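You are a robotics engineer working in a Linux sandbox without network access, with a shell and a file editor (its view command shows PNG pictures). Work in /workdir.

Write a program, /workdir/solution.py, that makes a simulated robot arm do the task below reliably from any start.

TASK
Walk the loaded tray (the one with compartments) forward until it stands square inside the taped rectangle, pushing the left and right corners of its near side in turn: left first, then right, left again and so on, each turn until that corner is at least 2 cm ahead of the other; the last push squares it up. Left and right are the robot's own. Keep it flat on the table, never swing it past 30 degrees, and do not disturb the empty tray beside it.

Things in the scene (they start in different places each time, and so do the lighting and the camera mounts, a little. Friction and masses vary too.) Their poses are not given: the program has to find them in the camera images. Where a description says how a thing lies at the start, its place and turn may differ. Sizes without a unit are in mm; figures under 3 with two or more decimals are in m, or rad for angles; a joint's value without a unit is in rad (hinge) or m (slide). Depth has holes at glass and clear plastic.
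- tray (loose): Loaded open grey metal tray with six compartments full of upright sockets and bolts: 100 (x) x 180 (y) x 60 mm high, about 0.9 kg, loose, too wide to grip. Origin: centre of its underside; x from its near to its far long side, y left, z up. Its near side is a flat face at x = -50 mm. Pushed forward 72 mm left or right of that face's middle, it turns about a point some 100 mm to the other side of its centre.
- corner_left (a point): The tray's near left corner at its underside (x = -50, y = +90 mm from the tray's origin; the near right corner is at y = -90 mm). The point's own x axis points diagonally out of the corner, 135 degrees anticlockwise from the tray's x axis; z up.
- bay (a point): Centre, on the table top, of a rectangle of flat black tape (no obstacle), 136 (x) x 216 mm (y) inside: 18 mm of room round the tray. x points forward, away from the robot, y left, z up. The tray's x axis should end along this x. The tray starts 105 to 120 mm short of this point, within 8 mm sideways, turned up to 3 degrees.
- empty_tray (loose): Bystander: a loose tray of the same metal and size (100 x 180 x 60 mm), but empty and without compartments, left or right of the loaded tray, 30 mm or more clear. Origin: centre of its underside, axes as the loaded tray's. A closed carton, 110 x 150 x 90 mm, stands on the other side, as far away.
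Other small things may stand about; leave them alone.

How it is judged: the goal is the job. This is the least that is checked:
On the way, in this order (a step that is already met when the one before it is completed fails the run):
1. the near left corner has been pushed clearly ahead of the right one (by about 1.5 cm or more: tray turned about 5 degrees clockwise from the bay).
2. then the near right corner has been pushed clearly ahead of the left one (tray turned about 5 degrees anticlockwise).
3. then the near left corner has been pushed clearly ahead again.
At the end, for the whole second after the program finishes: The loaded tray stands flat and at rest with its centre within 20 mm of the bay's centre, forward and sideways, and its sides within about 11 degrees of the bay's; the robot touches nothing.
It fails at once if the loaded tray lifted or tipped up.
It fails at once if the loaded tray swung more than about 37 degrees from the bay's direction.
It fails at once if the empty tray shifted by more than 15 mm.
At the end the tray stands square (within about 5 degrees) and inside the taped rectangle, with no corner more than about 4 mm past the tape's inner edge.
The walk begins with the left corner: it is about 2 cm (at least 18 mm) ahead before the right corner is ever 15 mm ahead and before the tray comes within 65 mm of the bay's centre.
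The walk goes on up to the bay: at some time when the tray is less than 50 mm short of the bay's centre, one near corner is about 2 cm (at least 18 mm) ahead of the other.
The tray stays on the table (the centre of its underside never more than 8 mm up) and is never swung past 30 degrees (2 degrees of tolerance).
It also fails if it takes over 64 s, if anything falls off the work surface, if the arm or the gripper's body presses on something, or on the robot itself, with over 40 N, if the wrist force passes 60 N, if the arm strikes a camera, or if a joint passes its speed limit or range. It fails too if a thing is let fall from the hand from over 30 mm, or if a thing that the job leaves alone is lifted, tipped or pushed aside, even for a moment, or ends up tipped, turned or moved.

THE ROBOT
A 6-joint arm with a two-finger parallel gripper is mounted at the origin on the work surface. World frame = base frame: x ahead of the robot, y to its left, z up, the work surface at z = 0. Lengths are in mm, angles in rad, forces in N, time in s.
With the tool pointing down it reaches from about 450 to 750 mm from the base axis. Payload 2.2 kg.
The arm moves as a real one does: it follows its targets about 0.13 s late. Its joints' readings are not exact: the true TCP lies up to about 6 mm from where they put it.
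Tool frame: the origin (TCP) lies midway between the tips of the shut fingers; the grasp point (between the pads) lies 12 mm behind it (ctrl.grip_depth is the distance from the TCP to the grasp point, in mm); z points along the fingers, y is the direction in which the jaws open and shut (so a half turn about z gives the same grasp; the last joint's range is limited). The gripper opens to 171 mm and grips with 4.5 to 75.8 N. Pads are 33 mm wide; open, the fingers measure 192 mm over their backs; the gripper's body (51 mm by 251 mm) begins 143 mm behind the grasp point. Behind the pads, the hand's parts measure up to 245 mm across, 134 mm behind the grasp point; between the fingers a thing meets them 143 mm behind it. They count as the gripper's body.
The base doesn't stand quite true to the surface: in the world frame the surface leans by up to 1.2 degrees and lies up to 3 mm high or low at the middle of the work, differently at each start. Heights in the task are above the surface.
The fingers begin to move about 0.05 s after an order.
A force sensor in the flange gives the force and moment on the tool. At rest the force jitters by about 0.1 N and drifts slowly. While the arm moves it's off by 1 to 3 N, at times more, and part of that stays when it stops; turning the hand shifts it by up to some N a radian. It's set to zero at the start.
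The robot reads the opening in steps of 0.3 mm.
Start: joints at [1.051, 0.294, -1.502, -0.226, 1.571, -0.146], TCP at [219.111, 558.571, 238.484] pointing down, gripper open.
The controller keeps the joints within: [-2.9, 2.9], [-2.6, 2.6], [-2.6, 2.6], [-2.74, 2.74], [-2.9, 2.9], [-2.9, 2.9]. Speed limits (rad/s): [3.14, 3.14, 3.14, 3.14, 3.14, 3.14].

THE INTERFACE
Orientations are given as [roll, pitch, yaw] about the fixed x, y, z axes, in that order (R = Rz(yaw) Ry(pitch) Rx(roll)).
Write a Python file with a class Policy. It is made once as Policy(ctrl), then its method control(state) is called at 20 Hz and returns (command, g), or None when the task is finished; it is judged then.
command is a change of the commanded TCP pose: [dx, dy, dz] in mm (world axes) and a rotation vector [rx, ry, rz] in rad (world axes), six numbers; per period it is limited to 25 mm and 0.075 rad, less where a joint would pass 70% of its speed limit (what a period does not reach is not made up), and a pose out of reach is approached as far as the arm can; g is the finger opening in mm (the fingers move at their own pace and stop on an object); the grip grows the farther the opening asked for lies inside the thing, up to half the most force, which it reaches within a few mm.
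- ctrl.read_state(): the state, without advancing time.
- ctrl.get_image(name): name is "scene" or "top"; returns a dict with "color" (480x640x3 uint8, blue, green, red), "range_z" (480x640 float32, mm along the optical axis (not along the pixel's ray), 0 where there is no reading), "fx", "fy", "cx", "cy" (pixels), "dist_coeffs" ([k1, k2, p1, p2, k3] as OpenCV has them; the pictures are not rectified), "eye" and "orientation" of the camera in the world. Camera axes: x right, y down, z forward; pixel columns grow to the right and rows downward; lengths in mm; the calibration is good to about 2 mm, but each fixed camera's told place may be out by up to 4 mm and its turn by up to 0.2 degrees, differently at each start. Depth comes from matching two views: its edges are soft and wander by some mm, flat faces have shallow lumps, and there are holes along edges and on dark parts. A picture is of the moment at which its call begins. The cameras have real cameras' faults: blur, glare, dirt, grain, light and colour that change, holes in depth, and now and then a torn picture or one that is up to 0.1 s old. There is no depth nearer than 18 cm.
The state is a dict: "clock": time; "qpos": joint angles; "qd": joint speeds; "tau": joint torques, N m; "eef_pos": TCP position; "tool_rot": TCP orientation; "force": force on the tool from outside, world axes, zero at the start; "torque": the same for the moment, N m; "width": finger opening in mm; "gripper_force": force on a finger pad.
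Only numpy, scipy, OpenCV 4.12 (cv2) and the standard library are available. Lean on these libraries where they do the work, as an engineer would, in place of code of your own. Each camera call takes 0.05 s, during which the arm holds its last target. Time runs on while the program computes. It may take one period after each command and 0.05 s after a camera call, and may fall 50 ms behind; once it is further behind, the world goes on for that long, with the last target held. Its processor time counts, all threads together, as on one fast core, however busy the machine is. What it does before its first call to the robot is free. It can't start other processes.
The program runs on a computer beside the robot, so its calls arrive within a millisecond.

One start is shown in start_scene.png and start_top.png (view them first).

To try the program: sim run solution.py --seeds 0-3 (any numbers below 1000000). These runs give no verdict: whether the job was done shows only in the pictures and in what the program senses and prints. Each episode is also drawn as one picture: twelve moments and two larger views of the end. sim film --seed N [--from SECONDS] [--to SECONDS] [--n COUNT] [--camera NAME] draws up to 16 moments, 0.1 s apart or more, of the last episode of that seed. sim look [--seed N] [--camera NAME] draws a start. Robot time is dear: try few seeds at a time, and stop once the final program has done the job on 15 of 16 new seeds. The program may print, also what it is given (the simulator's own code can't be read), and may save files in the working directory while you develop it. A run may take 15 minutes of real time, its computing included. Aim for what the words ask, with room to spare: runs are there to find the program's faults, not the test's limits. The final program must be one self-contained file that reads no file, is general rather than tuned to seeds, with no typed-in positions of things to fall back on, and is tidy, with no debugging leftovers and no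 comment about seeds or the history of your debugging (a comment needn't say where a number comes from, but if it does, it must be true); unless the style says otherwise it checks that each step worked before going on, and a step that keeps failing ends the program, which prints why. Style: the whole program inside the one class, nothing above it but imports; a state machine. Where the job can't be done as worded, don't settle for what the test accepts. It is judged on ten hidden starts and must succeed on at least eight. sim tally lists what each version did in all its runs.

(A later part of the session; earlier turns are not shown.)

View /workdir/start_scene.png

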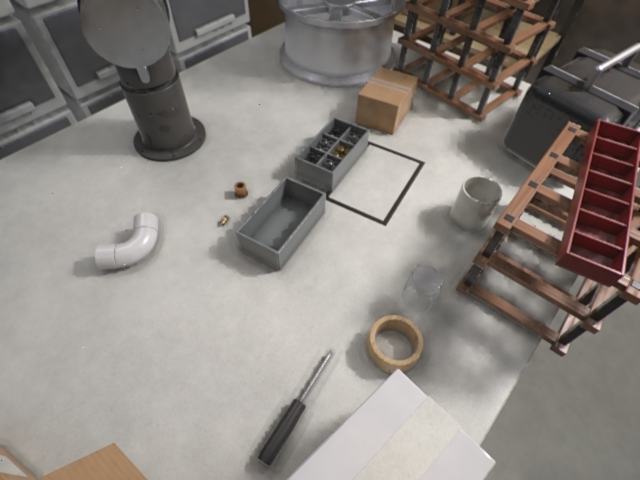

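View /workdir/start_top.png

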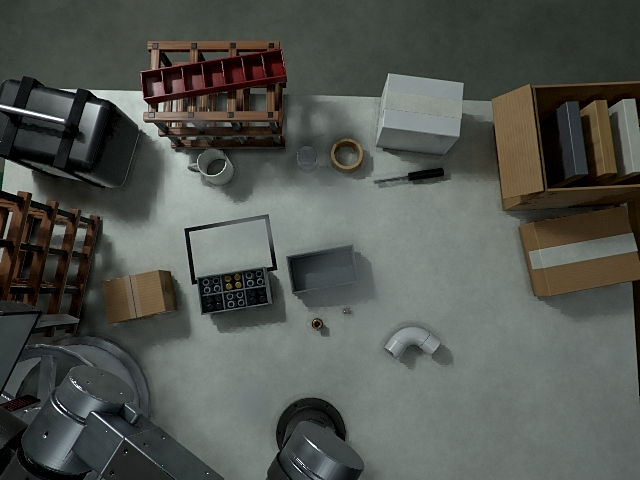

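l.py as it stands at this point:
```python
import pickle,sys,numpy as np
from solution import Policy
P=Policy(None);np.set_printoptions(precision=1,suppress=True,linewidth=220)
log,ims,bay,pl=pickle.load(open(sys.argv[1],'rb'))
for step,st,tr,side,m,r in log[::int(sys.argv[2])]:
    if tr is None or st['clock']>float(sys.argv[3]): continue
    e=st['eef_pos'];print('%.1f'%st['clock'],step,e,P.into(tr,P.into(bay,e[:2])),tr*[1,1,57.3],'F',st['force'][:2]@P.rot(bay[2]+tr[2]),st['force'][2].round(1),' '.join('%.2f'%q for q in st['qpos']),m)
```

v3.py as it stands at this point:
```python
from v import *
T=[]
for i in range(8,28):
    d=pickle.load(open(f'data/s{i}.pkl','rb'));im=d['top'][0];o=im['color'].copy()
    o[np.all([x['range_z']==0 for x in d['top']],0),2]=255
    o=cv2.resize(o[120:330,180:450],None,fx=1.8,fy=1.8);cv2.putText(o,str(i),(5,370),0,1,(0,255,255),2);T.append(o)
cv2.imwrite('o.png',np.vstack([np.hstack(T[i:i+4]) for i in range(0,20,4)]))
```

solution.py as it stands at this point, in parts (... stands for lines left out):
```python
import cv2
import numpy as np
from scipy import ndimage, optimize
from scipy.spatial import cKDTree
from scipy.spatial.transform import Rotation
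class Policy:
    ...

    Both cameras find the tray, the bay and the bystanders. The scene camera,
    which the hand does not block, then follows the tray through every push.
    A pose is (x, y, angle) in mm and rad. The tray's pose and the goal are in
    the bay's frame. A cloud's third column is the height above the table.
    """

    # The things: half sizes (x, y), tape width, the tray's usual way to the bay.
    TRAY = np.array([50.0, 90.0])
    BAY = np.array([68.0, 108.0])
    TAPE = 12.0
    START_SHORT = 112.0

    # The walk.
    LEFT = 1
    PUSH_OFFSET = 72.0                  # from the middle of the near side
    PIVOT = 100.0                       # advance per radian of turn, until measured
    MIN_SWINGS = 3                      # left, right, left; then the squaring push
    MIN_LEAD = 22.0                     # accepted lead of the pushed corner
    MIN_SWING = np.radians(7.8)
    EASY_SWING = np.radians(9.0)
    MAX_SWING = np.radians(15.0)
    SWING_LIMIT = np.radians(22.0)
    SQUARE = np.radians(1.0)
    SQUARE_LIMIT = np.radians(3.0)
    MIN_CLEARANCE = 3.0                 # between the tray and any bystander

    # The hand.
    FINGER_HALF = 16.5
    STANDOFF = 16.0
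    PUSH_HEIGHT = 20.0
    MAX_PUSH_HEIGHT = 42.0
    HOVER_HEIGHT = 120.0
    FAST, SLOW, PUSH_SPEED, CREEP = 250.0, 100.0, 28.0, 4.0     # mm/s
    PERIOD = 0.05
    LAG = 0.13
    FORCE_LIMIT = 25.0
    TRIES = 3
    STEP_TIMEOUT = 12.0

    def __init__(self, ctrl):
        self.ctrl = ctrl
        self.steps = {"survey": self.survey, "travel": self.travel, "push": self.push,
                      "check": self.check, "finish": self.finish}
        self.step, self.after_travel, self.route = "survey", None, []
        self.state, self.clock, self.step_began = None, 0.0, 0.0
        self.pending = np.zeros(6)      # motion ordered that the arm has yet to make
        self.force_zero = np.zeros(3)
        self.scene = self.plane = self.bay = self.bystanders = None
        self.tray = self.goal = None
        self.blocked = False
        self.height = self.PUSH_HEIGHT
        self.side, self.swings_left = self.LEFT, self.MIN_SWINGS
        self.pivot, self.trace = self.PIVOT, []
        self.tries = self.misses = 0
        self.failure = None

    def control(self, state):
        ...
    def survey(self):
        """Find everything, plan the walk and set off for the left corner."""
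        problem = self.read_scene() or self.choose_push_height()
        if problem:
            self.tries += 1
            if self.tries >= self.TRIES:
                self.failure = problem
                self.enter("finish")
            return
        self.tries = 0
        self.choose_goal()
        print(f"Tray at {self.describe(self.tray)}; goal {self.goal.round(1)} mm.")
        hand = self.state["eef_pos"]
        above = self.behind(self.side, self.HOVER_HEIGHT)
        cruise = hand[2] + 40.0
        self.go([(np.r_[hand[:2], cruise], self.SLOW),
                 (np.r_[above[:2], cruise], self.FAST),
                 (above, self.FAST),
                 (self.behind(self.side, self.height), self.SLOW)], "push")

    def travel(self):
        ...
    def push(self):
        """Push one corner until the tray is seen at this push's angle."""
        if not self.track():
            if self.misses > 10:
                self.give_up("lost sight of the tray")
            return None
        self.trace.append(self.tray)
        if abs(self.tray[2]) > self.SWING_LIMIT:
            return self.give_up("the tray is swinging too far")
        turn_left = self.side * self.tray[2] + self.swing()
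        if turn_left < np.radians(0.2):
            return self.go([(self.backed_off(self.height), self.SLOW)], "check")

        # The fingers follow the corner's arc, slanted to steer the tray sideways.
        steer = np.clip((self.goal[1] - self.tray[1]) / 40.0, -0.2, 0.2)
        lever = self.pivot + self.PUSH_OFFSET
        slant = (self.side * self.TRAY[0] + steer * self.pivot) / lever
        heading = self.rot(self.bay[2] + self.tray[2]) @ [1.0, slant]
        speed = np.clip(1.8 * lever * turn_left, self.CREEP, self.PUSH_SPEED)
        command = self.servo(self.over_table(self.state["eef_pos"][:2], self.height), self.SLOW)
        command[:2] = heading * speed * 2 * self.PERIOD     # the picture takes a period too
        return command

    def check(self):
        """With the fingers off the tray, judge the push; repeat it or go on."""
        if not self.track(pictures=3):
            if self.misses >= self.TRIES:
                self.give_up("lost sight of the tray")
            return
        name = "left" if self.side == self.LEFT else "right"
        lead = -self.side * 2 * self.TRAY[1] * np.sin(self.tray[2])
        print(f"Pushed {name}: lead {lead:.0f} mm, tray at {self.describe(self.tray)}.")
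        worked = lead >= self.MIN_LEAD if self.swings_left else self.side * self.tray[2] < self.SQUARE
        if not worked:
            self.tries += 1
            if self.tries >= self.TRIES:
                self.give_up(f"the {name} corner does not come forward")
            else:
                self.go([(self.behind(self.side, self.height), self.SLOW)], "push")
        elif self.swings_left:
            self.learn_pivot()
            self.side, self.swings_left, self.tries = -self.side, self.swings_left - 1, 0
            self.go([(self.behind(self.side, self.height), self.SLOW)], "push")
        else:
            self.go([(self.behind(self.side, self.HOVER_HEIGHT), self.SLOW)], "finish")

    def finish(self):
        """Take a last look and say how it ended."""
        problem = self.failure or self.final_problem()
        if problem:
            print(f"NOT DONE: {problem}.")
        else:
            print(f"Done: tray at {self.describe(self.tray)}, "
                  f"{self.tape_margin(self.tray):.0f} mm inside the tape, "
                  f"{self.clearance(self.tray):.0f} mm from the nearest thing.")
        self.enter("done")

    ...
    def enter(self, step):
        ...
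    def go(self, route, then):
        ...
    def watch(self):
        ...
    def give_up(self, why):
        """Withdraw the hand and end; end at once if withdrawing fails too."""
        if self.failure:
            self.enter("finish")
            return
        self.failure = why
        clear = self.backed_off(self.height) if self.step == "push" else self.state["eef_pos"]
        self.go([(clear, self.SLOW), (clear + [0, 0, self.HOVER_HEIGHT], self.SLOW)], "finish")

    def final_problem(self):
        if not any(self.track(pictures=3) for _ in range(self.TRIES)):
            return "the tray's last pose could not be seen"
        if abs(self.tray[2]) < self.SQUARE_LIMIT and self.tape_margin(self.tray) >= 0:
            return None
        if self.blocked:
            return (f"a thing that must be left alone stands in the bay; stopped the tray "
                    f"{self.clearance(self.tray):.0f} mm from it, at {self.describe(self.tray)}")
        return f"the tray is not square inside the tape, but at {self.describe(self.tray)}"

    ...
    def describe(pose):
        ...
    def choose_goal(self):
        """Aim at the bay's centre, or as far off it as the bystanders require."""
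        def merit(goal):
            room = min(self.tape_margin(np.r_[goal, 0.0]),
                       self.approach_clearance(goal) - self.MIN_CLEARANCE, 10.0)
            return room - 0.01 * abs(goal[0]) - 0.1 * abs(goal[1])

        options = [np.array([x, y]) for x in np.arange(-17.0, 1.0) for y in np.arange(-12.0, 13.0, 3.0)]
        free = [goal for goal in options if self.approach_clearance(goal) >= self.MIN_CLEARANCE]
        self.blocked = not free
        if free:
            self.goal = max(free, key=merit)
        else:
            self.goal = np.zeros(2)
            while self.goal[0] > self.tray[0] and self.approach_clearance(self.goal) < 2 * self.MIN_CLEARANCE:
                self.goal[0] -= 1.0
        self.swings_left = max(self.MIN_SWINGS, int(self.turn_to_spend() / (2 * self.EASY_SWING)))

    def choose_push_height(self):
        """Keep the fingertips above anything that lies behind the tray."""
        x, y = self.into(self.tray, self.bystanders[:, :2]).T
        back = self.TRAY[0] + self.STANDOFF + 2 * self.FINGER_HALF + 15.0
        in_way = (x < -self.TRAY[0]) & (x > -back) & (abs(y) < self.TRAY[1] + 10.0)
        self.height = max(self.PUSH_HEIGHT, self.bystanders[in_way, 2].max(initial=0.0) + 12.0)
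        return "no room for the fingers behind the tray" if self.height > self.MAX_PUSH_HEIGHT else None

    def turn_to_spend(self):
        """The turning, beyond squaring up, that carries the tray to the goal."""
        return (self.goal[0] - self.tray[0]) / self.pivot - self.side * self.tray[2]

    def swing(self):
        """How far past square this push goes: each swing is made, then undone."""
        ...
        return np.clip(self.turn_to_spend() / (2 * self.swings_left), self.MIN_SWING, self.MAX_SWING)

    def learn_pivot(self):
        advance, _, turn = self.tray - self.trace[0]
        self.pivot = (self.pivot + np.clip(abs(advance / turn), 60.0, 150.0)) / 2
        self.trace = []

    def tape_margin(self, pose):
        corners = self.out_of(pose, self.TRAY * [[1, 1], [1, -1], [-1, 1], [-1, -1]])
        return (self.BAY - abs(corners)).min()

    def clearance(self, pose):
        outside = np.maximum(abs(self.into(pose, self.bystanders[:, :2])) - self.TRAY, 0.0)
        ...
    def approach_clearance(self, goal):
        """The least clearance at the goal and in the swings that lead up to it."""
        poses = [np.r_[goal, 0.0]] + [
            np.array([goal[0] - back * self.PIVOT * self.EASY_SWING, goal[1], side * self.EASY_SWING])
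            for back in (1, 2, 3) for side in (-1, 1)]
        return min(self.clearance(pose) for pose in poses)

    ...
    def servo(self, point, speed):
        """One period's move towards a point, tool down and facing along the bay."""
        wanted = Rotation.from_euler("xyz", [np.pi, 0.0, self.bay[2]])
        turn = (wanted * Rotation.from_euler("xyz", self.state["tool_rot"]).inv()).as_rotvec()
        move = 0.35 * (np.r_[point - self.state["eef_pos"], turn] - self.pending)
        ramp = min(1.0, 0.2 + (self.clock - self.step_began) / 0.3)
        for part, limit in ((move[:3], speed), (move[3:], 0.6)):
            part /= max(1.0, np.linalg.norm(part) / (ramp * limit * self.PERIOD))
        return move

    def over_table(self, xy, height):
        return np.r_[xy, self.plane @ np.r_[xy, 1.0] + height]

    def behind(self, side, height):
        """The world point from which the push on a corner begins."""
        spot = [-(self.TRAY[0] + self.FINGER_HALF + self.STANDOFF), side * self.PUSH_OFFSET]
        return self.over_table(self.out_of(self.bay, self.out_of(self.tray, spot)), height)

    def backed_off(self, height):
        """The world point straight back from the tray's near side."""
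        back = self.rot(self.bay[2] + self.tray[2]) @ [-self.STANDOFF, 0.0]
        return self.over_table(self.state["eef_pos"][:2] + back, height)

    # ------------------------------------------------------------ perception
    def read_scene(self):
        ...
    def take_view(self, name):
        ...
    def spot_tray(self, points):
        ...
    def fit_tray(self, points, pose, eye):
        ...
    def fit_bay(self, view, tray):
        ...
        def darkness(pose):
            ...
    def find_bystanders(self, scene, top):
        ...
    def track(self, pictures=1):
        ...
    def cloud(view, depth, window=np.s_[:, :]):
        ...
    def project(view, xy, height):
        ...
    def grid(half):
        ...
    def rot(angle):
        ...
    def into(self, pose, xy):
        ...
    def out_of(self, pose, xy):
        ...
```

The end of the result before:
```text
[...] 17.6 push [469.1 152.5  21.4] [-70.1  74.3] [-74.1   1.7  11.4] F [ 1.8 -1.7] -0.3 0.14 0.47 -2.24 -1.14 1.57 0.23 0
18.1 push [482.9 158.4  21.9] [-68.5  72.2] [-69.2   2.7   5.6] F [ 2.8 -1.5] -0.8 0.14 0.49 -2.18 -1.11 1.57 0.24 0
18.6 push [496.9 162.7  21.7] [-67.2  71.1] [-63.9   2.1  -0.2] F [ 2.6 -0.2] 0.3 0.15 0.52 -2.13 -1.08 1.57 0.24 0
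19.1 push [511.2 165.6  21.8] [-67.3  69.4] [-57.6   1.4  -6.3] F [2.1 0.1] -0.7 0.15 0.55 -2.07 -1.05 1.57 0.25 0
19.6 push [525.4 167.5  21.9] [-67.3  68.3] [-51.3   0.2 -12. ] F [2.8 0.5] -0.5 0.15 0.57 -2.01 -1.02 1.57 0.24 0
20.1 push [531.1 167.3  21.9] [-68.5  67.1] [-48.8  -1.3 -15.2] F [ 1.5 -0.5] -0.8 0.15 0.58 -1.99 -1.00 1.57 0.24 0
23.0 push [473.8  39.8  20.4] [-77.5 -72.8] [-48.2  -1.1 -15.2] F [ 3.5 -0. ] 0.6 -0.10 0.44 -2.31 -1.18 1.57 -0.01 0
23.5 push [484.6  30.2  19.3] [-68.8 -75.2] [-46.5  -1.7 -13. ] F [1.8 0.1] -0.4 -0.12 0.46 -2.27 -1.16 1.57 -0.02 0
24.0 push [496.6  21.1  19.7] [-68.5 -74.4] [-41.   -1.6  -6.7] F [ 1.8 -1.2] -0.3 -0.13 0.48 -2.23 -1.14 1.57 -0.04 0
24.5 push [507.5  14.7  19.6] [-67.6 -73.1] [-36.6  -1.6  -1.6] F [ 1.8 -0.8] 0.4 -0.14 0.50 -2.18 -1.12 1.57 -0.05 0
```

```bash
cd /workdir; python3 - <<'E'
s=open('solution.py').read()
def r(a,b):
    global s
    assert s.count(a)==1,a
    s=s.replace(a,b)
r("EASY_SWING = np.radians(9.0)","EASY_SWING = np.radians(10.0)")
r("MAX_SWING = np.radians(15.0)","MAX_SWING = np.radians(14.0)")
r("""    TRAY = np.array([50.0, 90.0])
""","""    TRAY = np.array([50.0, 90.0])
    TRAY_HEIGHT = 60.0
""")
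r("    # The things: half sizes (x, y), tape width, the tray's usual way to the bay.","    # The things; TRAY and BAY are half sizes (x, y).")
r("    START_SHORT = 112.0\n","    START_SHORT = 112.0                 # how far ahead of the tray to look for the bay\n")
s=s.replace("self.TAPE","self.TAPE_WIDTH").replace("    TAPE =","    TAPE_WIDTH =")
r("""    FAST, SLOW, PUSH_SPEED, CREEP = 250.0, 100.0, 28.0, 4.0     # mm/s
""","""    UPRIGHT_REACH = 420.0               # nearer the base than this, the hand has to lean
    HAND_LENGTH = 330.0                 # roughly, wrist to fingertips
    FAST, SLOW, PUSH_SPEED, CREEP = 250.0, 140.0, 30.0, 5.0     # mm/s
""")
r("""        self.side, self.swings_left = self.LEFT, self.MIN_SWINGS
        self.pivot, self.trace = self.PIVOT, []
""","""        self.side, self.swings_done, self.swings_left = self.LEFT, 0, 0
        self.pivot, self.push_start = self.PIVOT, None
        self.walked = np.zeros(3)       # sum of the pushes' pose changes, the recent ones weighing most
""")
r("""        self.choose_goal()
""","""        self.choose_goal()
        self.plan_push()
""")
r("        self.trace.append(self.tray)\n","")
r("""            self.side, self.swings_left, self.tries = -self.side, self.swings_left - 1, 0
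""","""            self.side, self.swings_done, self.tries = -self.side, self.swings_done + 1, 0
            self.plan_push()
""")
r("""        self.swings_left = max(self.MIN_SWINGS, int(self.turn_to_spend() / (2 * self.EASY_SWING)))
""","")
r(s[s.index("    def turn_to_spend"):s.index("    def tape_margin")],'''    def plan_push(self):
        """Choose the number of swings, from this push on, that ends the walk at the goal."""
        def cost(swings):
            swing = self.swing(swings)
            miss = 2 * swings * swing - self.turn_to_spend()
            return max(-miss, 4 * miss) + 0.1 * abs(swing - self.EASY_SWING)    # better short than past

        self.swings_left = min(range(max(0, self.MIN_SWINGS - self.swings_done), 9), key=cost)
        self.push_start = self.tray

    def turn_to_spend(self):
        """The turning, beyond squaring up, that carries the tray to the goal."""
        return (self.goal[0] - self.tray[0]) / self.pivot - self.side * self.tray[2]

    def swing(self, swings):
        """How far past square each of so many swings goes; each is made, then undone."""
        if not swings:
            return 0.0
        return np.clip(self.turn_to_spend() / (2 * swings), self.MIN_SWING, self.MAX_SWING)

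    def learn_pivot(self):
        self.walked = 0.6 * self.walked + abs(self.tray - self.push_start)
        self.pivot = np.clip(self.walked[0] / self.walked[2], 35.0, 150.0)

''')
r("self.swing()","self.swing(self.swings_left)")
r("[np.pi, 0.0, self.bay[2]]","[np.pi, self.lean(), self.bay[2]]")
r('''    def over_table(''','''    def lean(self):
        """The forward lean that keeps the wrist out from the base, so the elbow stays in range."""
        back = self.TRAY[0] + self.FINGER_HALF + self.STANDOFF
        line = [[-back, side * self.PUSH_OFFSET] for side in (-1, 0, 1)]
        nearest = np.hypot(*self.out_of(self.bay, self.out_of(self.tray, line)).T).min()
        return np.clip((self.UPRIGHT_REACH - nearest) / self.HAND_LENGTH, 0.0, 0.35)

    def over_table(''')
r('''        spot = [-(self.TRAY[0] + self.FINGER_HALF + self.STANDOFF), side * self.PUSH_OFFSET]
''','''        overhang = (self.TRAY_HEIGHT - self.height) * np.tan(self.lean())
        spot = [-(self.TRAY[0] + self.FINGER_HALF + self.STANDOFF + overhang), side * self.PUSH_OFFSET]
''')
open('solution.py','w').write(s)
E
cat solution.py dbg_tail.py > dbg.py; sim run dbg.py --seeds 3-5
```

```text
seed 3: ran (40.82 s, 0.67 s of it while the program computed)
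  peaks (forces smoothed over 0.04 s; joint_speed as a share of its limit): {'wrist_N': 4.47, 'joint_speed': 0.34}
  printed:
    Tray at x -118.5 mm, y 1.4 mm, -1.4 deg; goal [-9. -6.] mm.
    Pushed left: lead 35 mm, tray at x -106.7 mm, y -3.0 mm, -11.3 deg.
    Pushed right: lead 29 mm, tray at x -87.6 mm, y -3.5 mm, 9.4 deg.
    Pushed left: lead 28 mm, tray at x -70.4 mm, y -3.6 mm, -9.0 deg.
    Pushed right: lead 31 mm, tray at x -54.1 mm, y -4.7 mm, 9.8 deg.
    Pushed left: lead 32 mm, tray at x -36.4 mm, y -4.0 mm, -10.1 deg.
    Pushed right: lead 33 mm, tray at x -17.9 mm, y -5.2 mm, 10.7 deg.
    Pushed left: lead 1 mm, tray at x -9.6 mm, y -3.7 mm, -0.3 deg.
    Done: tray at x -9.5 mm, y -3.6 mm, -0.2 deg, 8 mm inside the tape, 12 mm from the nearest thing.
    data/log_646.pkl [ 6.46169804e+02 -2.14252510e+02 -5.82009183e-02] 20.0
seed 4: ran (42.05 s, 0.6 s of it while the program computed)
  peaks (forces smoothed over 0.04 s; joint_speed as a share of its limit): {'wrist_N': 4.34, 'joint_speed': 0.32}
  printed:
    Tray at x -110.5 mm, y -1.6 mm, -1.8 deg; goal [0. 0.] mm.
    Pushed left: lead 37 mm, tray at x -101.1 mm, y -2.9 mm, -11.8 deg.
    Pushed right: lead 30 mm, tray at x -81.5 mm, y -4.0 mm, 9.6 deg.
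    Pushed left: lead 34 mm, tray at x -65.1 mm, y -1.7 mm, -10.8 deg.
    Pushed right: lead 34 mm, tray at x -45.8 mm, y -2.8 mm, 11.0 deg.
    Pushed left: lead 35 mm, tray at x -28.3 mm, y -0.1 mm, -11.2 deg.
    Pushed right: lead 34 mm, tray at x -8.5 mm, y -2.4 mm, 11.0 deg.
    Pushed left: lead 0 mm, tray at x -0.5 mm, y 0.4 mm, -0.1 deg.
    Done: tray at x -0.9 mm, y 0.6 mm, -0.3 deg, 17 mm inside the tape, 100 mm from the nearest thing.
    data/log_554.pkl [ 5.54900702e+02  8.72142714e+00 -1.87430304e-01] 20.0
seed 5: ran (45.03 s, 0.57 s of it while the program computed)
  peaks (forces smoothed over 0.04 s; joint_speed as a share of its limit): {'wrist_N': 4.51, 'joint_speed': 0.34}
  printed:
    Tray at x -118.3 mm, y -2.5 mm, -2.5 deg; goal [0. 0.] mm.
    Pushed left: lead 31 mm, tray at x -111.5 mm, y -2.9 mm, -9.9 deg.
    Pushed right: lead 30 mm, tray at x -93.6 mm, y -3.0 mm, 9.7 deg.
    Pushed left: lead 30 mm, tray at x -78.7 mm, y -1.2 mm, -9.6 deg.
    Pushed right: lead 34 mm, tray at x -60.6 mm, y -1.4 mm, 10.7 deg.
    Pushed left: lead 33 mm, tray at x -43.5 mm, y 0.5 mm, -10.7 deg.
    Pushed right: lead 33 mm, tray at x -25.3 mm, y -1.0 mm, 10.6 deg.
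    Pushed left: lead 32 mm, tray at x -8.5 mm, y 0.7 mm, -10.3 deg.
    Pushed right: lead 1 mm, tray at x -0.8 mm, y -0.7 mm, 0.4 deg.
    Done: tray at x -0.8 mm, y -0.3 mm, 0.2 deg, 17 mm inside the tape, 44 mm from the nearest thing.
    data/log_620.pkl [ 6.20212057e+02  7.70621942e+01 -9.52744230e-02] 20.0
seed 3 drawn, picture: /workdir/pics/film_33_3.png
seed 4 drawn, picture: /workdir/pics/film_33_4.png
seed 5 drawn, picture: /workdir/pics/film_33_5.png
3 run
```

View /workdir/pics/film_33_3.png

```bash
cd /workdir; python3 l.py data/log_554.pkl 5 22
cat > l2.py <<'E'
import pickle,sys,numpy as np,cv2
from solution import Policy
T=[]
for f in sys.argv[1:]:
    log,ims,bay,pl=pickle.load(open(f,'rb'));print(f,'min q3',min(l[1]['qpos'][2] for l in log),'misses',sum(l[4]>0 for l in log))
    class C:
        def get_image(s,n): return ims[0][n]
    P=Policy(C());v=P.take_view('scene');u,w=P.project(v,P.out_of(bay,[[-50,0]]),20)[0].astype(int)
    T+= [cv2.resize(ims[k]['scene']['color'][w-100:w+100,u-110:u+110],None,fx=2.2,fy=2.2,interpolation=2) for k in (0,1,-3,-1)]
cv2.imwrite('o.png',np.vstack([np.hstack(T[i:i+4]) for i in range(0,len(T),4)]))
E
python3 l2.py data/log_{646,554,620}.pkl
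```

View /workdir/o.png

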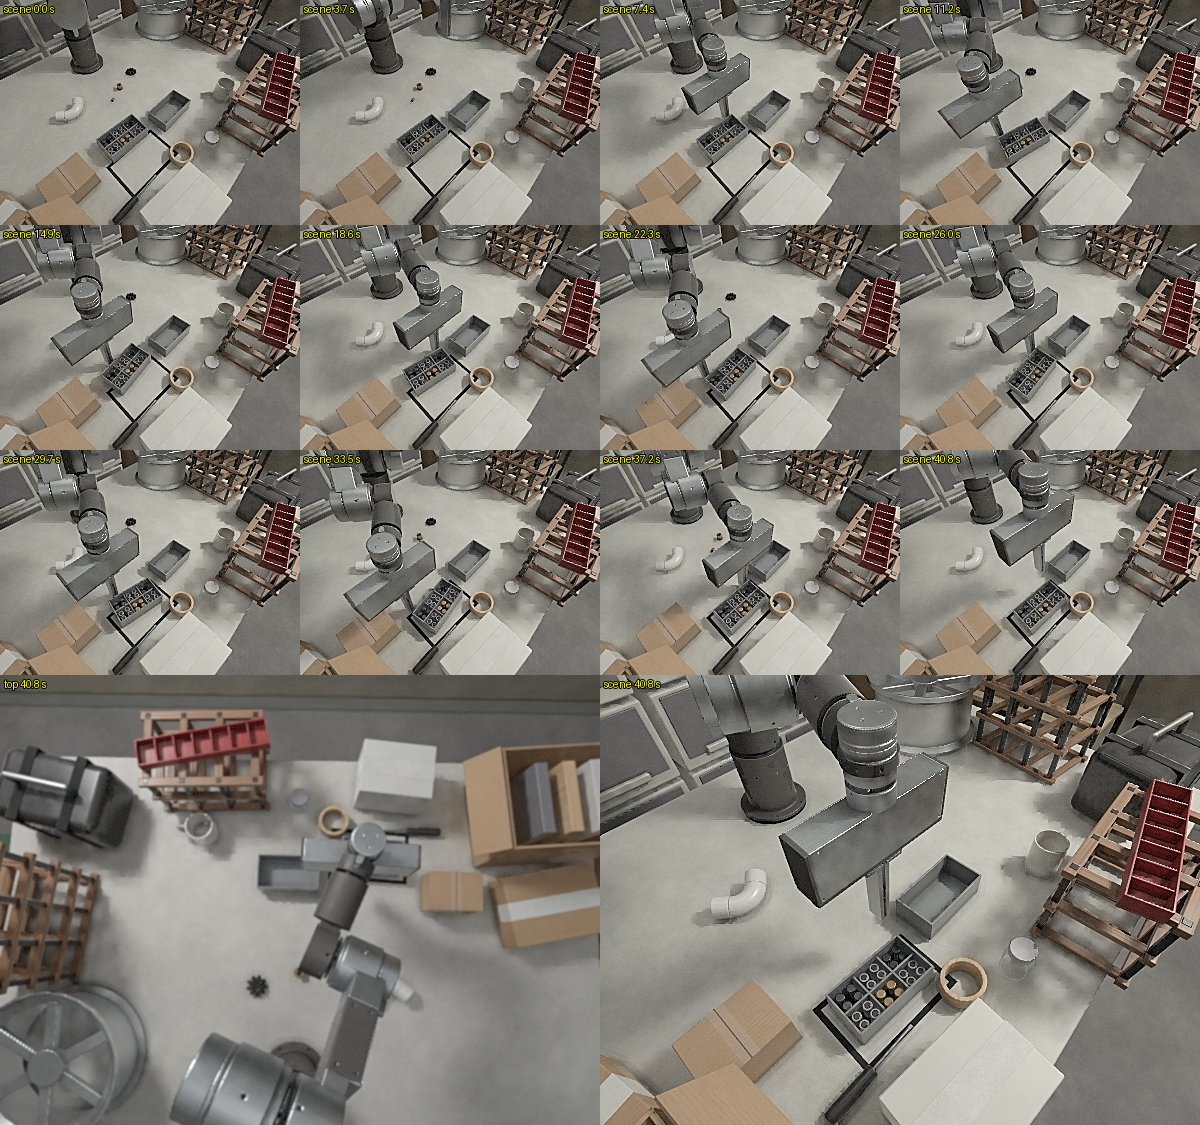

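```text
0.0 survey [218.1 557.1 237.2] [-337.4  467.2] [-110.5   -1.6   -1.8] F [0. 0.] 0.0 1.05 0.29 -1.50 -0.22 1.57 -0.15 0
1.4 travel [217.3 556.1 247. ] [-338.   466.1] [-110.5   -1.6   -1.8] F [0.9 0.4] -2.0 1.05 0.29 -1.46 -0.17 1.57 -0.10 0
1.6 travel [219.5 559.4 278.8] [-336.5  469.9] [-110.5   -1.6   -1.8] F [-0.2  0.7] 1.9 1.04 0.29 -1.35 -0.05 1.59 0.04 0
1.9 travel [228.8 525.7 274. ] [-320.1  438.9] [-110.5   -1.6   -1.8] F [0.6 3. ] -0.4 0.99 0.23 -1.42 -0.03 1.60 0.13 0
2.1 travel [250.1 467.5 277. ] [-286.7  386.7] [-110.5   -1.6   -1.8] F [-1.1  0.8] 1.3 0.89 0.10 -1.55 -0.02 1.62 0.18 0
2.4 travel [270.9 408.5 277.4] [-253.7  333.7] [-110.5   -1.6   -1.8] F [1.2 2.6] -0.7 0.77 -0.01 -1.65 0.01 1.63 0.21 0
2.6 travel [291.6 349.6 277.7] [-220.7  280.7] [-110.5   -1.6   -1.8] F [-1.3  1.5] 0.3 0.64 -0.10 -1.73 0.05 1.63 0.22 0
2.9 travel [312.3 290.7 277.7] [-187.7  227.6] [-110.5   -1.6   -1.8] F [-0.2  3.6] 0.0 0.49 -0.17 -1.77 0.10 1.64 0.23 0
3.1 travel [332.9 232.1 277.7] [-154.9  174.9] [-110.5   -1.6   -1.8] F [-1.5  3.4] 0.2 0.34 -0.21 -1.79 0.15 1.63 0.22 0
3.4 travel [352.7 173.  276.5] [-122.7  121.5] [-110.5   -1.6   -1.8] F [1.6 5.8] 0.9 0.18 -0.22 -1.78 0.19 1.63 0.22 0
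3.6 travel [369.9 126.3 277.3] [-95.8  79.6] [-110.5   -1.6   -1.8] F [1.9 4.2] 0.9 0.06 -0.21 -1.76 0.22 1.62 0.22 0
3.9 travel [371.4 122.1 275.8] [-93.4  75.9] [-110.5   -1.6   -1.8] F [-0.6  4.5] 0.8 0.05 -0.20 -1.76 0.22 1.62 0.22 0
4.1 travel [372.1 120.9 231.6] [-92.5  74.9] [-110.5   -1.6   -1.8] F [0.4 3.5] -1.8 0.05 -0.19 -1.90 0.07 1.62 0.23 0
4.3 travel [372.8 119.3 169.4] [-91.5  73.4] [-110.5   -1.6   -1.8] F [-0.1  3.8] -0.6 0.04 -0.14 -2.08 -0.17 1.62 0.23 0
4.6 travel [370.2 117.7 127.7] [-93.6  71.4] [-110.5   -1.6   -1.8] F [-0.2  4.2] -1.6 0.04 -0.07 -2.18 -0.33 1.62 0.22 0
4.8 travel [378.3 117.9 120.4] [-85.7  73.3] [-110.5   -1.6   -1.8] F [1.3 4.8] 3.4 0.04 -0.05 -2.21 -0.40 1.62 0.22 0
5.1 travel [375.3 117.7  84.2] [-88.6  72.4] [-110.5   -1.6   -1.8] F [0.7 5.5] -0.1 0.04 0.05 -2.26 -0.53 1.62 0.22 0
5.3 travel [374.2 117.6  49.1] [-89.7  72.2] [-110.5   -1.6   -1.8] F [-0.9  3.3] -0.2 0.04 0.15 -2.32 -0.70 1.62 0.22 0
5.6 travel [371.4 117.5  25.9] [-92.4  71.4] [-110.5   -1.6   -1.8] F [0.2 4.6] -0.6 0.04 0.23 -2.35 -0.80 1.62 0.22 0
5.8 travel [373.2 117.7  26.3] [-90.7  72. ] [-110.5   -1.6   -1.8] F [-0.1  3.9] 0.7 0.04 0.23 -2.36 -0.81 1.62 0.22 0
6.2 push [372.6 117.9  22.7] [-91.5  72.2] [-110.7   -2.2   -2.1] F [0.3 4.7] 0.2 0.04 0.24 -2.35 -0.82 1.62 0.22 0
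6.7 push [388.8 119.3  23.6] [-75.4  76.9] [-110.7   -1.4   -1.7] F [1.  3.6] -0.1 0.04 0.28 -2.30 -0.80 1.62 0.23 0
7.2 push [404.3 120.7  23.4] [-73.9  75. ] [-105.1   -1.8   -7.3] F [-0.8  4.1] -0.2 0.04 0.31 -2.24 -0.78 1.62 0.23 0
7.7 push [414.1 120.7  23.3] [-74.8  73.6] [-100.8   -3.4  -11.7] F [-1.3  4.1] -0.6 0.04 0.34 -2.21 -0.77 1.62 0.23 0
8.0 travel [409.5 122.3  23.3] [-79.7  73.3] [-100.8   -3.4  -11.7] F [-0.8  5.8] 0.6 0.05 0.33 -2.23 -0.78 1.62 0.23 0
8.5 travel [399.9 127.1  23.6] [-90.1  73.5] [-101.1   -2.9  -11.8] F [-0.8  4.3] 0.3 0.06 0.31 -2.26 -0.79 1.62 0.24 0
8.8 travel [392.5 110.   23.3] [-90.3  54.9] [-101.1   -2.9  -11.8] F [-0.8  4.3] -0.9 0.02 0.28 -2.29 -0.80 1.61 0.21 0
9.0 travel [379.5  77.5  24.2] [-90.   19.9] [-101.1   -2.9  -11.8] F [0.3 4.3] -0.3 -0.05 0.23 -2.36 -0.82 1.60 0.14 0
9.2 travel [365.9  45.3  24.4] [-90.2 -15.1] [-101.1   -2.9  -11.8] F [0.5 3.8] -0.4 -0.13 0.19 -2.42 -0.83 1.58 0.06 0
9.5 travel [352.2  13.2  24.6] [-90.6 -50. ] [-101.1   -2.9  -11.8] F [-0.3  3.7] 0.1 -0.21 0.15 -2.47 -0.84 1.57 -0.02 0
9.8 travel [344.7  -3.8  24.4] [-91.  -68.6] [-101.1   -2.9  -11.8] F [-0.3  3.7] 0.6 -0.25 0.13 -2.50 -0.85 1.56 -0.07 0
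10.0 travel [343.9  -5.   24.2] [-91.3 -70. ] [-101.1   -2.9  -11.8] F [-0.3  3.9] 0.4 -0.26 0.13 -2.50 -0.85 1.56 -0.07 0
10.4 push [347.7 -10.4  24.9] [-86.1 -72.7] [-100.8   -4.   -11.9] F [-0.7  4. ] 0.5 -0.27 0.14 -2.49 -0.85 1.55 -0.08 0
10.9 push [358.6 -20.7  24.1] [-74.6 -77.1] [-99.9  -3.5 -10.6] F [-2.2  4.1] 0.9 -0.29 0.17 -2.44 -0.84 1.55 -0.10 0
11.4 push [371.  -31.1  24.4] [-73.8 -74. ] [-95.   -4.1  -3.6] F [-0.9  4.7] -0.5 -0.30 0.20 -2.42 -0.86 1.55 -0.11 0
11.9 push [384.4 -40.   24.2] [-72.1 -71. ] [-89.6  -5.4   2.6] F [-0.7  3.2] 0.3 -0.31 0.23 -2.41 -0.91 1.55 -0.13 0
12.4 push [396.5 -45.9  24.3] [-71.2 -69.7] [-83.9  -4.7   7.5] F [-0.3  4.1] 1.5 -0.32 0.26 -2.42 -0.99 1.55 -0.13 0
12.9 push [400.  -47.4  23.6] [-70.2 -69.8] [-82.6  -4.6   8.5] F [-0.8  4.1] 1.5 -0.33 0.27 -2.45 -1.05 1.56 -0.14 0
13.4 push [401.8 -48.1  23.5] [-70.2 -69.7] [-82.2  -4.    9.5] F [-0.8  4.4] 1.9 -0.33 0.28 -2.45 -1.07 1.56 -0.14 0
13.7 travel [397.2 -48.5  24.3] [-74.8 -70.2] [-82.2  -4.    9.5] F [1.1 4.6] 0.3 -0.33 0.26 -2.47 -1.08 1.56 -0.14 0
14.2 travel [386.3 -48.1  24.3] [-86.4 -69.7] [-81.5  -4.    9.6] F [0.9 3.5] 0.4 -0.34 0.24 -2.51 -1.09 1.56 -0.15 0
14.4 travel [387.  -29.8  23.9] [-86.1 -51.4] [-81.5  -4.    9.6] F [1.2 1.8] 1.4 -0.30 0.24 -2.51 -1.10 1.56 -0.11 0
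14.7 travel [387.6   5.4  23.9] [-86.1 -16.2] [-81.5  -4.    9.6] F [-0.7  4. ] -0.8 -0.21 0.24 -2.52 -1.10 1.57 -0.03 0
14.9 travel [388.4  40.4  24.2] [-86.   18.9] [-81.5  -4.    9.6] F [0.4 3.8] 0.1 -0.13 0.24 -2.51 -1.10 1.58 0.06 0
15.2 travel [389.1  75.3  23.7] [-86.   53.7] [-81.5  -4.    9.6] F [1.5 3.6] -0.1 -0.04 0.26 -2.49 -1.09 1.58 0.14 0
15.4 travel [389.4  90.4  23.4] [-86.   68.8] [-81.5  -4.    9.6] F [0.6 4.4] 1.1 -0.00 0.26 -2.48 -1.09 1.59 0.18 0
15.7 travel [389.7  91.7  23.6] [-85.7  70.1] [-81.5  -4.    9.6] F [0.5 3.5] 0.6 -0.00 0.26 -2.48 -1.09 1.59 0.19 0
16.1 push [397.4  96.7  23.5] [-78.1  75.2] [-81.4  -3.8   9.8] F [0.  3.9] 0.8 0.01 0.28 -2.45 -1.07 1.59 0.20 0
16.6 push [412.2 103.   23.2] [-67.8  79.2] [-80.1  -3.5   7.6] F [0.9 3.8] -0.6 0.02 0.32 -2.39 -1.05 1.59 0.21 0
17.1 push [427.9 108.5  23.4] [-68.2  76.2] [-75.2  -1.8  -0. ] F [-0.6  4.1] 0.1 0.03 0.35 -2.32 -1.02 1.59 0.22 0
17.6 push [443.3 111.6  22.9] [-68.9  74.4] [-69.1  -1.7  -6.7] F [-0.8  3.9] 1.7 0.04 0.38 -2.25 -0.97 1.59 0.23 0
18.1 push [449.8 112.2  22.7] [-70.1  73. ] [-66.   -1.9  -9.8] F [-1.5  3.8] 2.0 0.04 0.39 -2.23 -0.96 1.59 0.23 0
18.6 travel [452.2 112.3  22.7] [-68.5  73.7] [-65.8  -2.  -10.2] F [-1.7  3.6] 1.1 0.04 0.40 -2.22 -0.96 1.59 0.23 0
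18.9 travel [438.2 117.1  22.2] [-83.4  73.1] [-65.8  -2.  -10.2] F [-1.2  3.7] -1.1 0.05 0.38 -2.27 -0.97 1.59 0.24 0
19.4 travel [435.2 113.3  23.3] [-86.1  67.3] [-65.1  -1.7 -10.8] F [-0.8  5.9] 1.7 0.04 0.36 -2.28 -0.98 1.59 0.23 0
19.6 travel [422.6  81.1  23.8] [-85.9  32.7] [-65.1  -1.7 -10.8] F [-0.6  2.9] 1.1 -0.03 0.32 -2.35 -1.01 1.59 0.16 0
19.9 travel [409.8  48.5  24. ] [-85.9  -2.4] [-65.1  -1.7 -10.8] F [-0.8  2.5] -0.4 -0.10 0.29 -2.41 -1.03 1.58 0.09 0
20.1 travel [396.9  16.   24.1] [-86.  -37.3] [-65.1  -1.7 -10.8] F [-0.2  4.3] 0.2 -0.18 0.25 -2.47 -1.05 1.57 0.01 0
20.4 travel [385.9 -10.7  23.9] [-86.5 -66.2] [-65.1  -1.7 -10.8] F [-1.2  3.2] 0.9 -0.25 0.23 -2.50 -1.07 1.56 -0.06 0
20.6 travel [384.7 -13.4  23.7] [-86.6 -69.2] [-65.1  -1.7 -10.8] F [-0.3  4.5] 0.5 -0.26 0.23 -2.51 -1.07 1.56 -0.07 0
20.9 push [384.  -15.7  23.9] [-87.  -71.4] [-64.8  -1.6 -10.5] F [-0.8  3.8] 0.7 -0.26 0.23 -2.51 -1.07 1.56 -0.08 0
21.4 push [394.6 -26.1  23.6] [-72.4 -77.5] [-65.4  -1.5 -10.8] F [-0.3  3.6] -0.2 -0.28 0.25 -2.47 -1.06 1.56 -0.09 0
21.9 push [406.1 -36.7  23.6] [-70.2 -75.9] [-61.2  -2.8  -5. ] F [-1.1  4.3] -0.3 -0.30 0.28 -2.43 -1.05 1.56 -0.11 0
data/log_646.pkl min q3 -2.3305733392487227 misses 0
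data/log_554.pkl min q3 -2.5153545106933346 misses 0
data/log_620.pkl min q3 -2.510223493698313 misses 0
```

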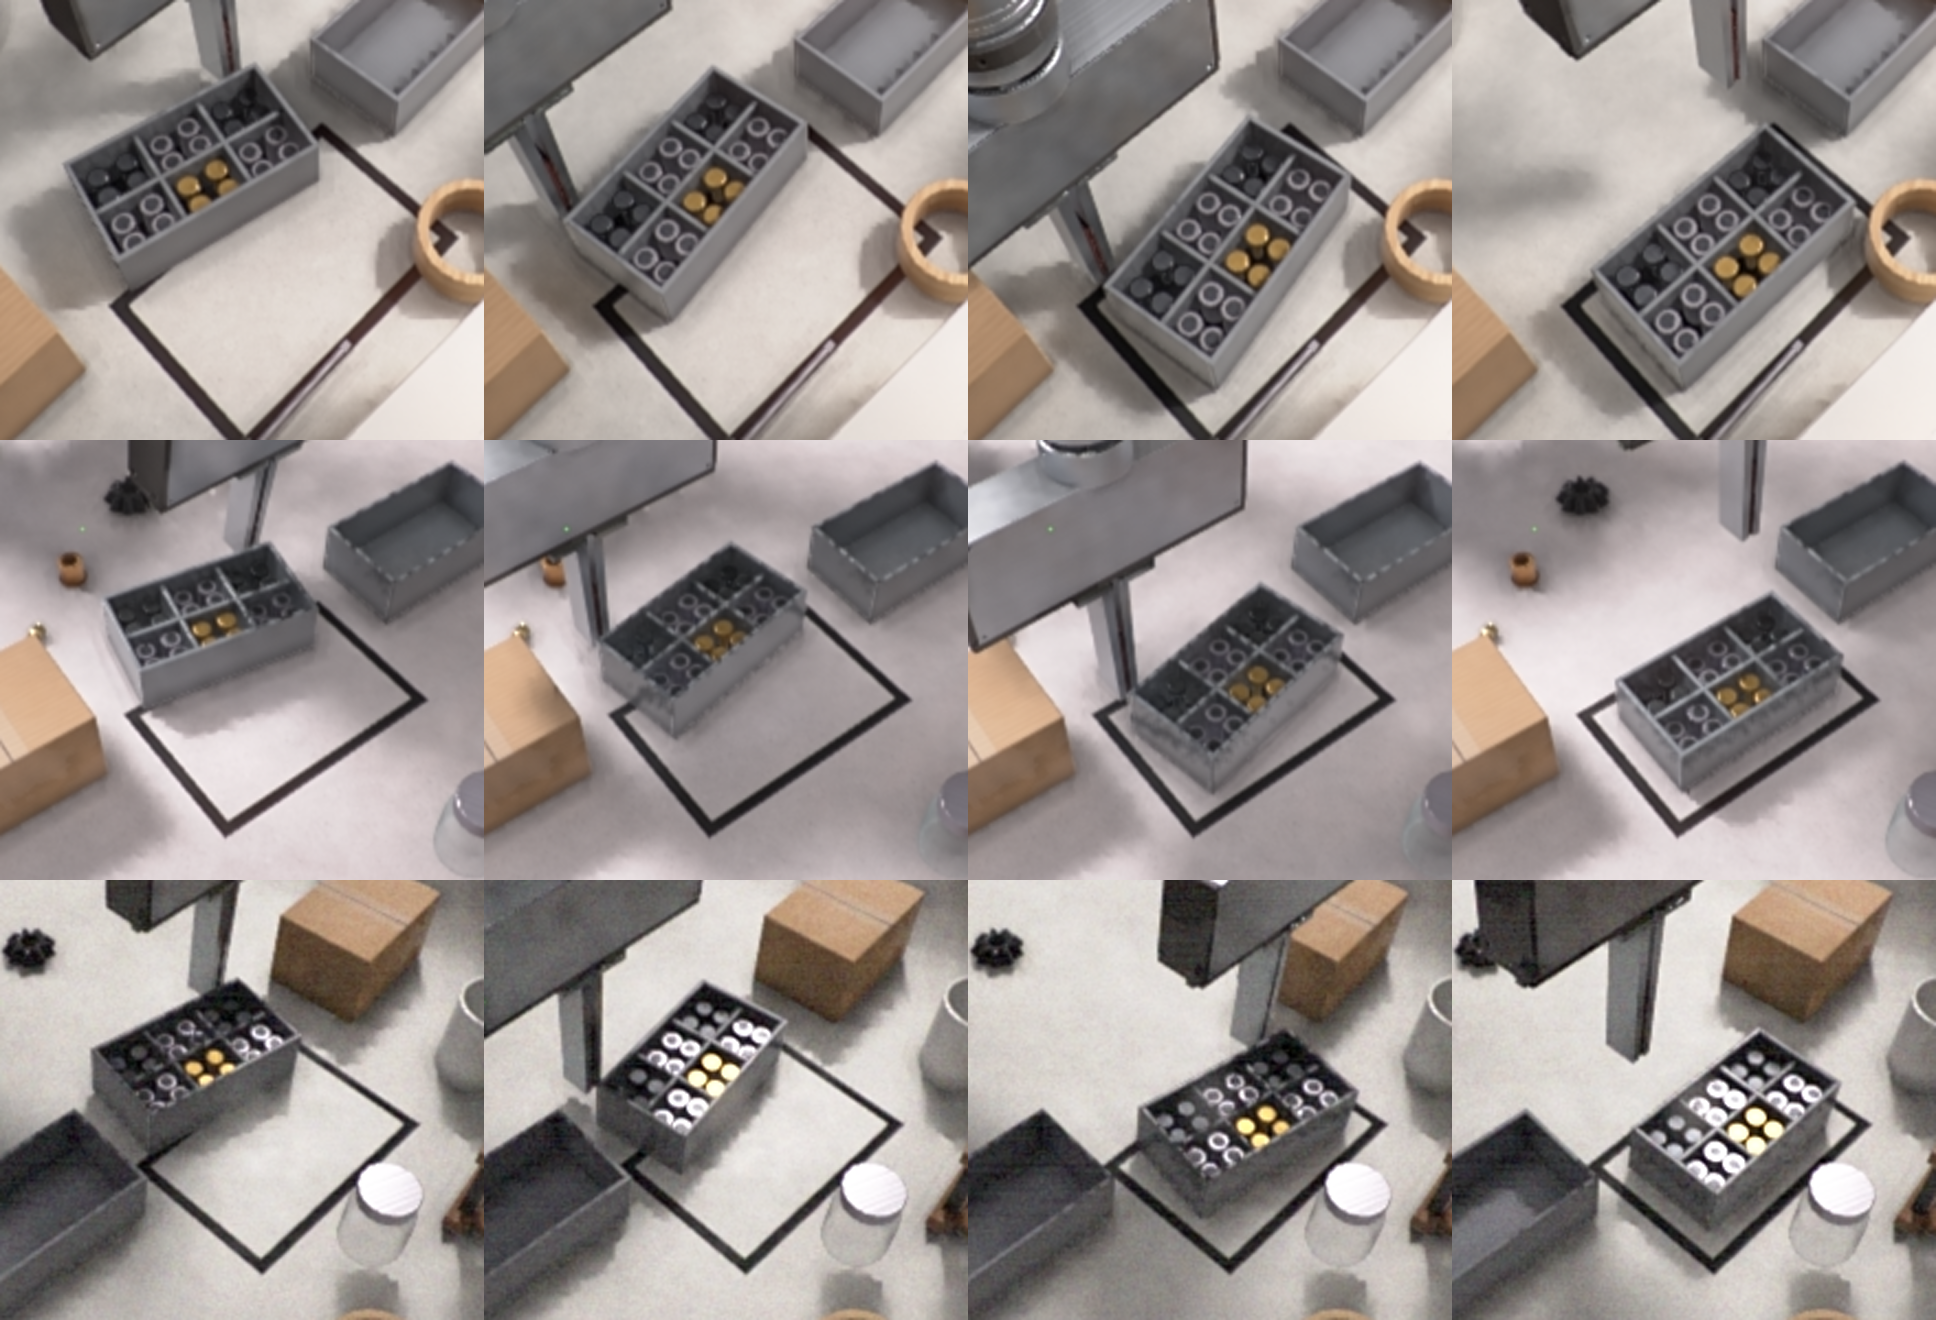

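```bash
cd /workdir; python3 - <<'E'
s=open('solution.py').read()
def r(a,b):
    global s
    assert s.count(a)==1,a
    s=s.replace(a,b)
def between(a,b,new): r(s[s.index(a):s.index(b)],new)
r("PUSH_OFFSET = 72.0                  # from the middle of the near side","PUSH_OFFSET = 67.0                  # a push starts this far off the middle and slants outward")
r("PIVOT = 100.0                       # advance per radian of turn, until measured","PIVOT = 52.0                        # advance per radian of turn; measured anew after each push")
r("    EASY_SWING =","    LAST_SWING = np.radians(8.5)        # small, as its far corner reaches past the goal\n    EASY_SWING =")
r("EASY_SWING = np.radians(10.0)","EASY_SWING = np.radians(10.5)")
r("MIN_CLEARANCE = 3.0 ","MIN_CLEARANCE = 2.0 ")
r("MAX_PUSH_HEIGHT = 42.0","MAX_PUSH_HEIGHT = 50.0")
r("        self.blocked = False\n","        self.closest = np.inf           # least gap so far between the tray and a bystander\n")
r("self.read_scene() or self.choose_push_height()","self.read_scene() or self.choose_goal() or self.choose_push_height()")
r("        self.choose_goal()\n","")
r("""        turn_left = self.side""","""        self.closest = min(self.closest, self.clearance(self.tray))
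        if self.closest <= 0:
            return self.give_up("the tray has reached a thing that must be left alone")
        turn_left = self.side""")
s=s.replace("turn_left","turn_to_go").replace("swings_left","swings_to_go")
r("/ 40.0, -0.2","/ 30.0, -0.2")
r("""f"{self.clearance(self.tray):.0f} mm from the nearest thing.")""","""f"never nearer than {self.closest:.0f} mm to another thing.")""")
between("        if self.blocked:","""        return f"the tray is not square""","")
between("        options = [","    def plan_push",'''        options = [np.array([x, y]) for x in np.arange(-17.0, 1.0) for y in np.arange(-14.0, 15.0, 2.0)]
        free = [goal for goal in options if self.approach_clearance(goal) >= self.MIN_CLEARANCE]
        if not free:
            return "another thing stands in the bay; the tray cannot be walked in without pushing it"
        self.goal = max(free, key=merit)
        return None

    def choose_push_height(self):
        """Keep the fingertips above anything behind the tray, before and after the first swing."""
        swung = np.array([self.tray[0] + self.PIVOT * (self.tray[2] + self.EASY_SWING),
                          self.tray[1], -self.EASY_SWING])
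        depth = self.setback() + self.FINGER_HALF + 8.0
        self.height = self.PUSH_HEIGHT
        for pose in (self.tray, swung):
            x, y = self.into(pose, self.bystanders[:, :2]).T
            in_way = (x < -self.TRAY[0]) & (x > -depth) & (abs(y) < self.TRAY[1])
            self.height = max(self.height, self.bystanders[in_way, 2].max(initial=0.0) + 12.0)
        return "no room for the fingers behind the tray" if self.height > self.MAX_PUSH_HEIGHT else None

''')
between("        def cost(swings)","        self.swings_to_go = min(",'''        def cost(swings):
            swing = self.swing(swings)
            total = (swings - 1) * swing + self.LAST_SWING if swings > 1 else swing
            miss = 2 * total - self.turn_to_spend()
            return max(-miss, 4 * miss) + 0.1 * abs(swing - self.EASY_SWING)    # better short than past

''')
between('        """How far past square each','    def learn_pivot','''        """How far past square the first of so many swings goes; each is made, then undone."""
        if not swings:
            return 0.0
        share = self.turn_to_spend() / 2
        if swings > 1:
            share = (share - self.LAST_SWING) / (swings - 1)
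        return np.clip(share, self.MIN_SWING, self.MAX_SWING)

''')
between("        poses = [np.r_[goal, 0.0]]","        return min(self.clearance(pose)",'''        # Each swing as (turning still to come after it, its angle).
        swings = [(0.0, 0.0), (self.LAST_SWING, self.LAST_SWING),
                  (2 * self.LAST_SWING + self.EASY_SWING, self.EASY_SWING)]
        poses = [np.array([goal[0] - self.PIVOT * to_come, goal[1], side * angle])
                 for to_come, angle in swings for side in (-1, 1)]
''')
between("        overhang = (","        return self.over_table(self.out_of(self.bay","        spot = [-self.setback(), side * self.PUSH_OFFSET]\n")
r("    def over_table(",'''    def setback(self):
        """How far behind the tray's centre the fingertips travel; leaning fingers overhang."""
        overhang = (self.TRAY_HEIGHT - self.PUSH_HEIGHT) * np.tan(self.lean())
        return self.TRAY[0] + self.FINGER_HALF + self.STANDOFF + overhang

    def over_table(''')
s=s.replace("self.backed_off(self.height)","self.backed_off()").replace("backed_off(self, height)","backed_off(self)").replace("+ back, height)","+ back, self.height)")
open('solution.py','w').write(s)
E
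cat > t3.py <<'E'
import pickle,numpy as np,time
from solution import Policy
for i in range(28):
    d=pickle.load(open(f'data/s{i}.pkl','rb'))
    class C:
        k=0
        def get_image(s,n): s.k+=1;return d[n][s.k%3]
    P=Policy(C());t=time.process_time();a=P.read_scene();b=P.choose_goal();c=P.choose_push_height()
    print(i,a,b and 'BLOCKED',c,P.goal,'h',P.height,'start clr %.0f centre %.0f best %.1f lean %.2f t %.1f'%(P.clearance(P.tray),P.approach_clearance(np.zeros(2)),P.approach_clearance(P.goal) if P.goal is not None else 0,P.lean(),time.process_time()-t))
E
python3 t3.py
```

```text
0 None BLOCKED None None h 20.0 start clr 70 centre 0 best 0.0 lean 0.00 t 1.6
1 None None None [-5.  0.] h 20.0 start clr 53 centre 8 best 12.5 lean 0.00 t 1.8
2 None None None [0. 0.] h 20.0 start clr 61 centre 41 best 41.2 lean 0.00 t 1.4
3 None None None [-8. -8.] h 20.0 start clr 54 centre 1 best 12.4 lean 0.00 t 1.9
4 None None None [0. 0.] h 20.0 start clr 63 centre 100 best 100.0 lean 0.21 t 1.4
5 None None None [0. 0.] h 20.0 start clr 50 centre 44 best 44.2 lean 0.02 t 1.7
6 None None None [0. 0.] h 20.0 start clr 100 centre 100 best 100.0 lean 0.00 t 1.5
7 None None None [0. 0.] h 20.0 start clr 50 centre 19 best 19.2 lean 0.00 t 1.9
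8 None None None [-9. -8.] h 20.0 start clr 93 centre 0 best 10.0 lean 0.00 t 1.6
9 None None None [0. 0.] h 20.0 start clr 58 centre 31 best 31.2 lean 0.00 t 1.5
10 None None None [-9.  0.] h 20.0 start clr 100 centre 1 best 10.4 lean 0.00 t 1.7
11 None None None [0. 0.] h 20.0 start clr 77 centre 100 best 100.0 lean 0.10 t 1.3
12 None None None [0. 0.] h 20.0 start clr 85 centre 100 best 100.0 lean 0.14 t 1.5
13 None None None [-8. -6.] h 20.0 start clr 100 centre 3 best 12.0 lean 0.00 t 1.8
14 None None None [0. 0.] h 20.0 start clr 100 centre 32 best 31.8 lean 0.04 t 1.4
15 None None None [0. 0.] h 20.0 start clr 100 centre 26 best 25.5 lean 0.00 t 1.7
16 None BLOCKED None None h 20.0 start clr 50 centre 0 best 0.0 lean 0.00 t 1.5
17 None None None [-3.  0.] h 20.0 start clr 51 centre 9 best 12.3 lean 0.00 t 1.6
18 None None None [0. 0.] h 20.0 start clr 51 centre 48 best 48.1 lean 0.00 t 1.5
19 None BLOCKED None None h 20.0 start clr 60 centre 0 best 0.0 lean 0.00 t 1.5
20 None None None [0. 0.] h 20.0 start clr 100 centre 14 best 14.2 lean 0.00 t 1.5
21 None None None [0. 0.] h 20.0 start clr 50 centre 50 best 50.0 lean 0.12 t 1.4
22 None None None [0. 0.] h 20.0 start clr 49 centre 19 best 18.7 lean 0.00 t 1.4
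23 None None None [0. 0.] h 20.0 start clr 54 centre 40 best 39.8 lean 0.00 t 1.6
24 None None None [0. 0.] h 20.0 start clr 100 centre 54 best 54.4 lean 0.07 t 1.4
25 None BLOCKED None None h 20.0 start clr 51 centre 0 best 0.0 lean 0.00 t 1.4
26 None None None [0. 0.] h 20.0 start clr 53 centre 39 best 38.9 lean 0.02 t 1.6
27 None None None [0. 0.] h 20.0 start clr 43 centre 29 best 28.8 lean 0.00 t 1.6
```

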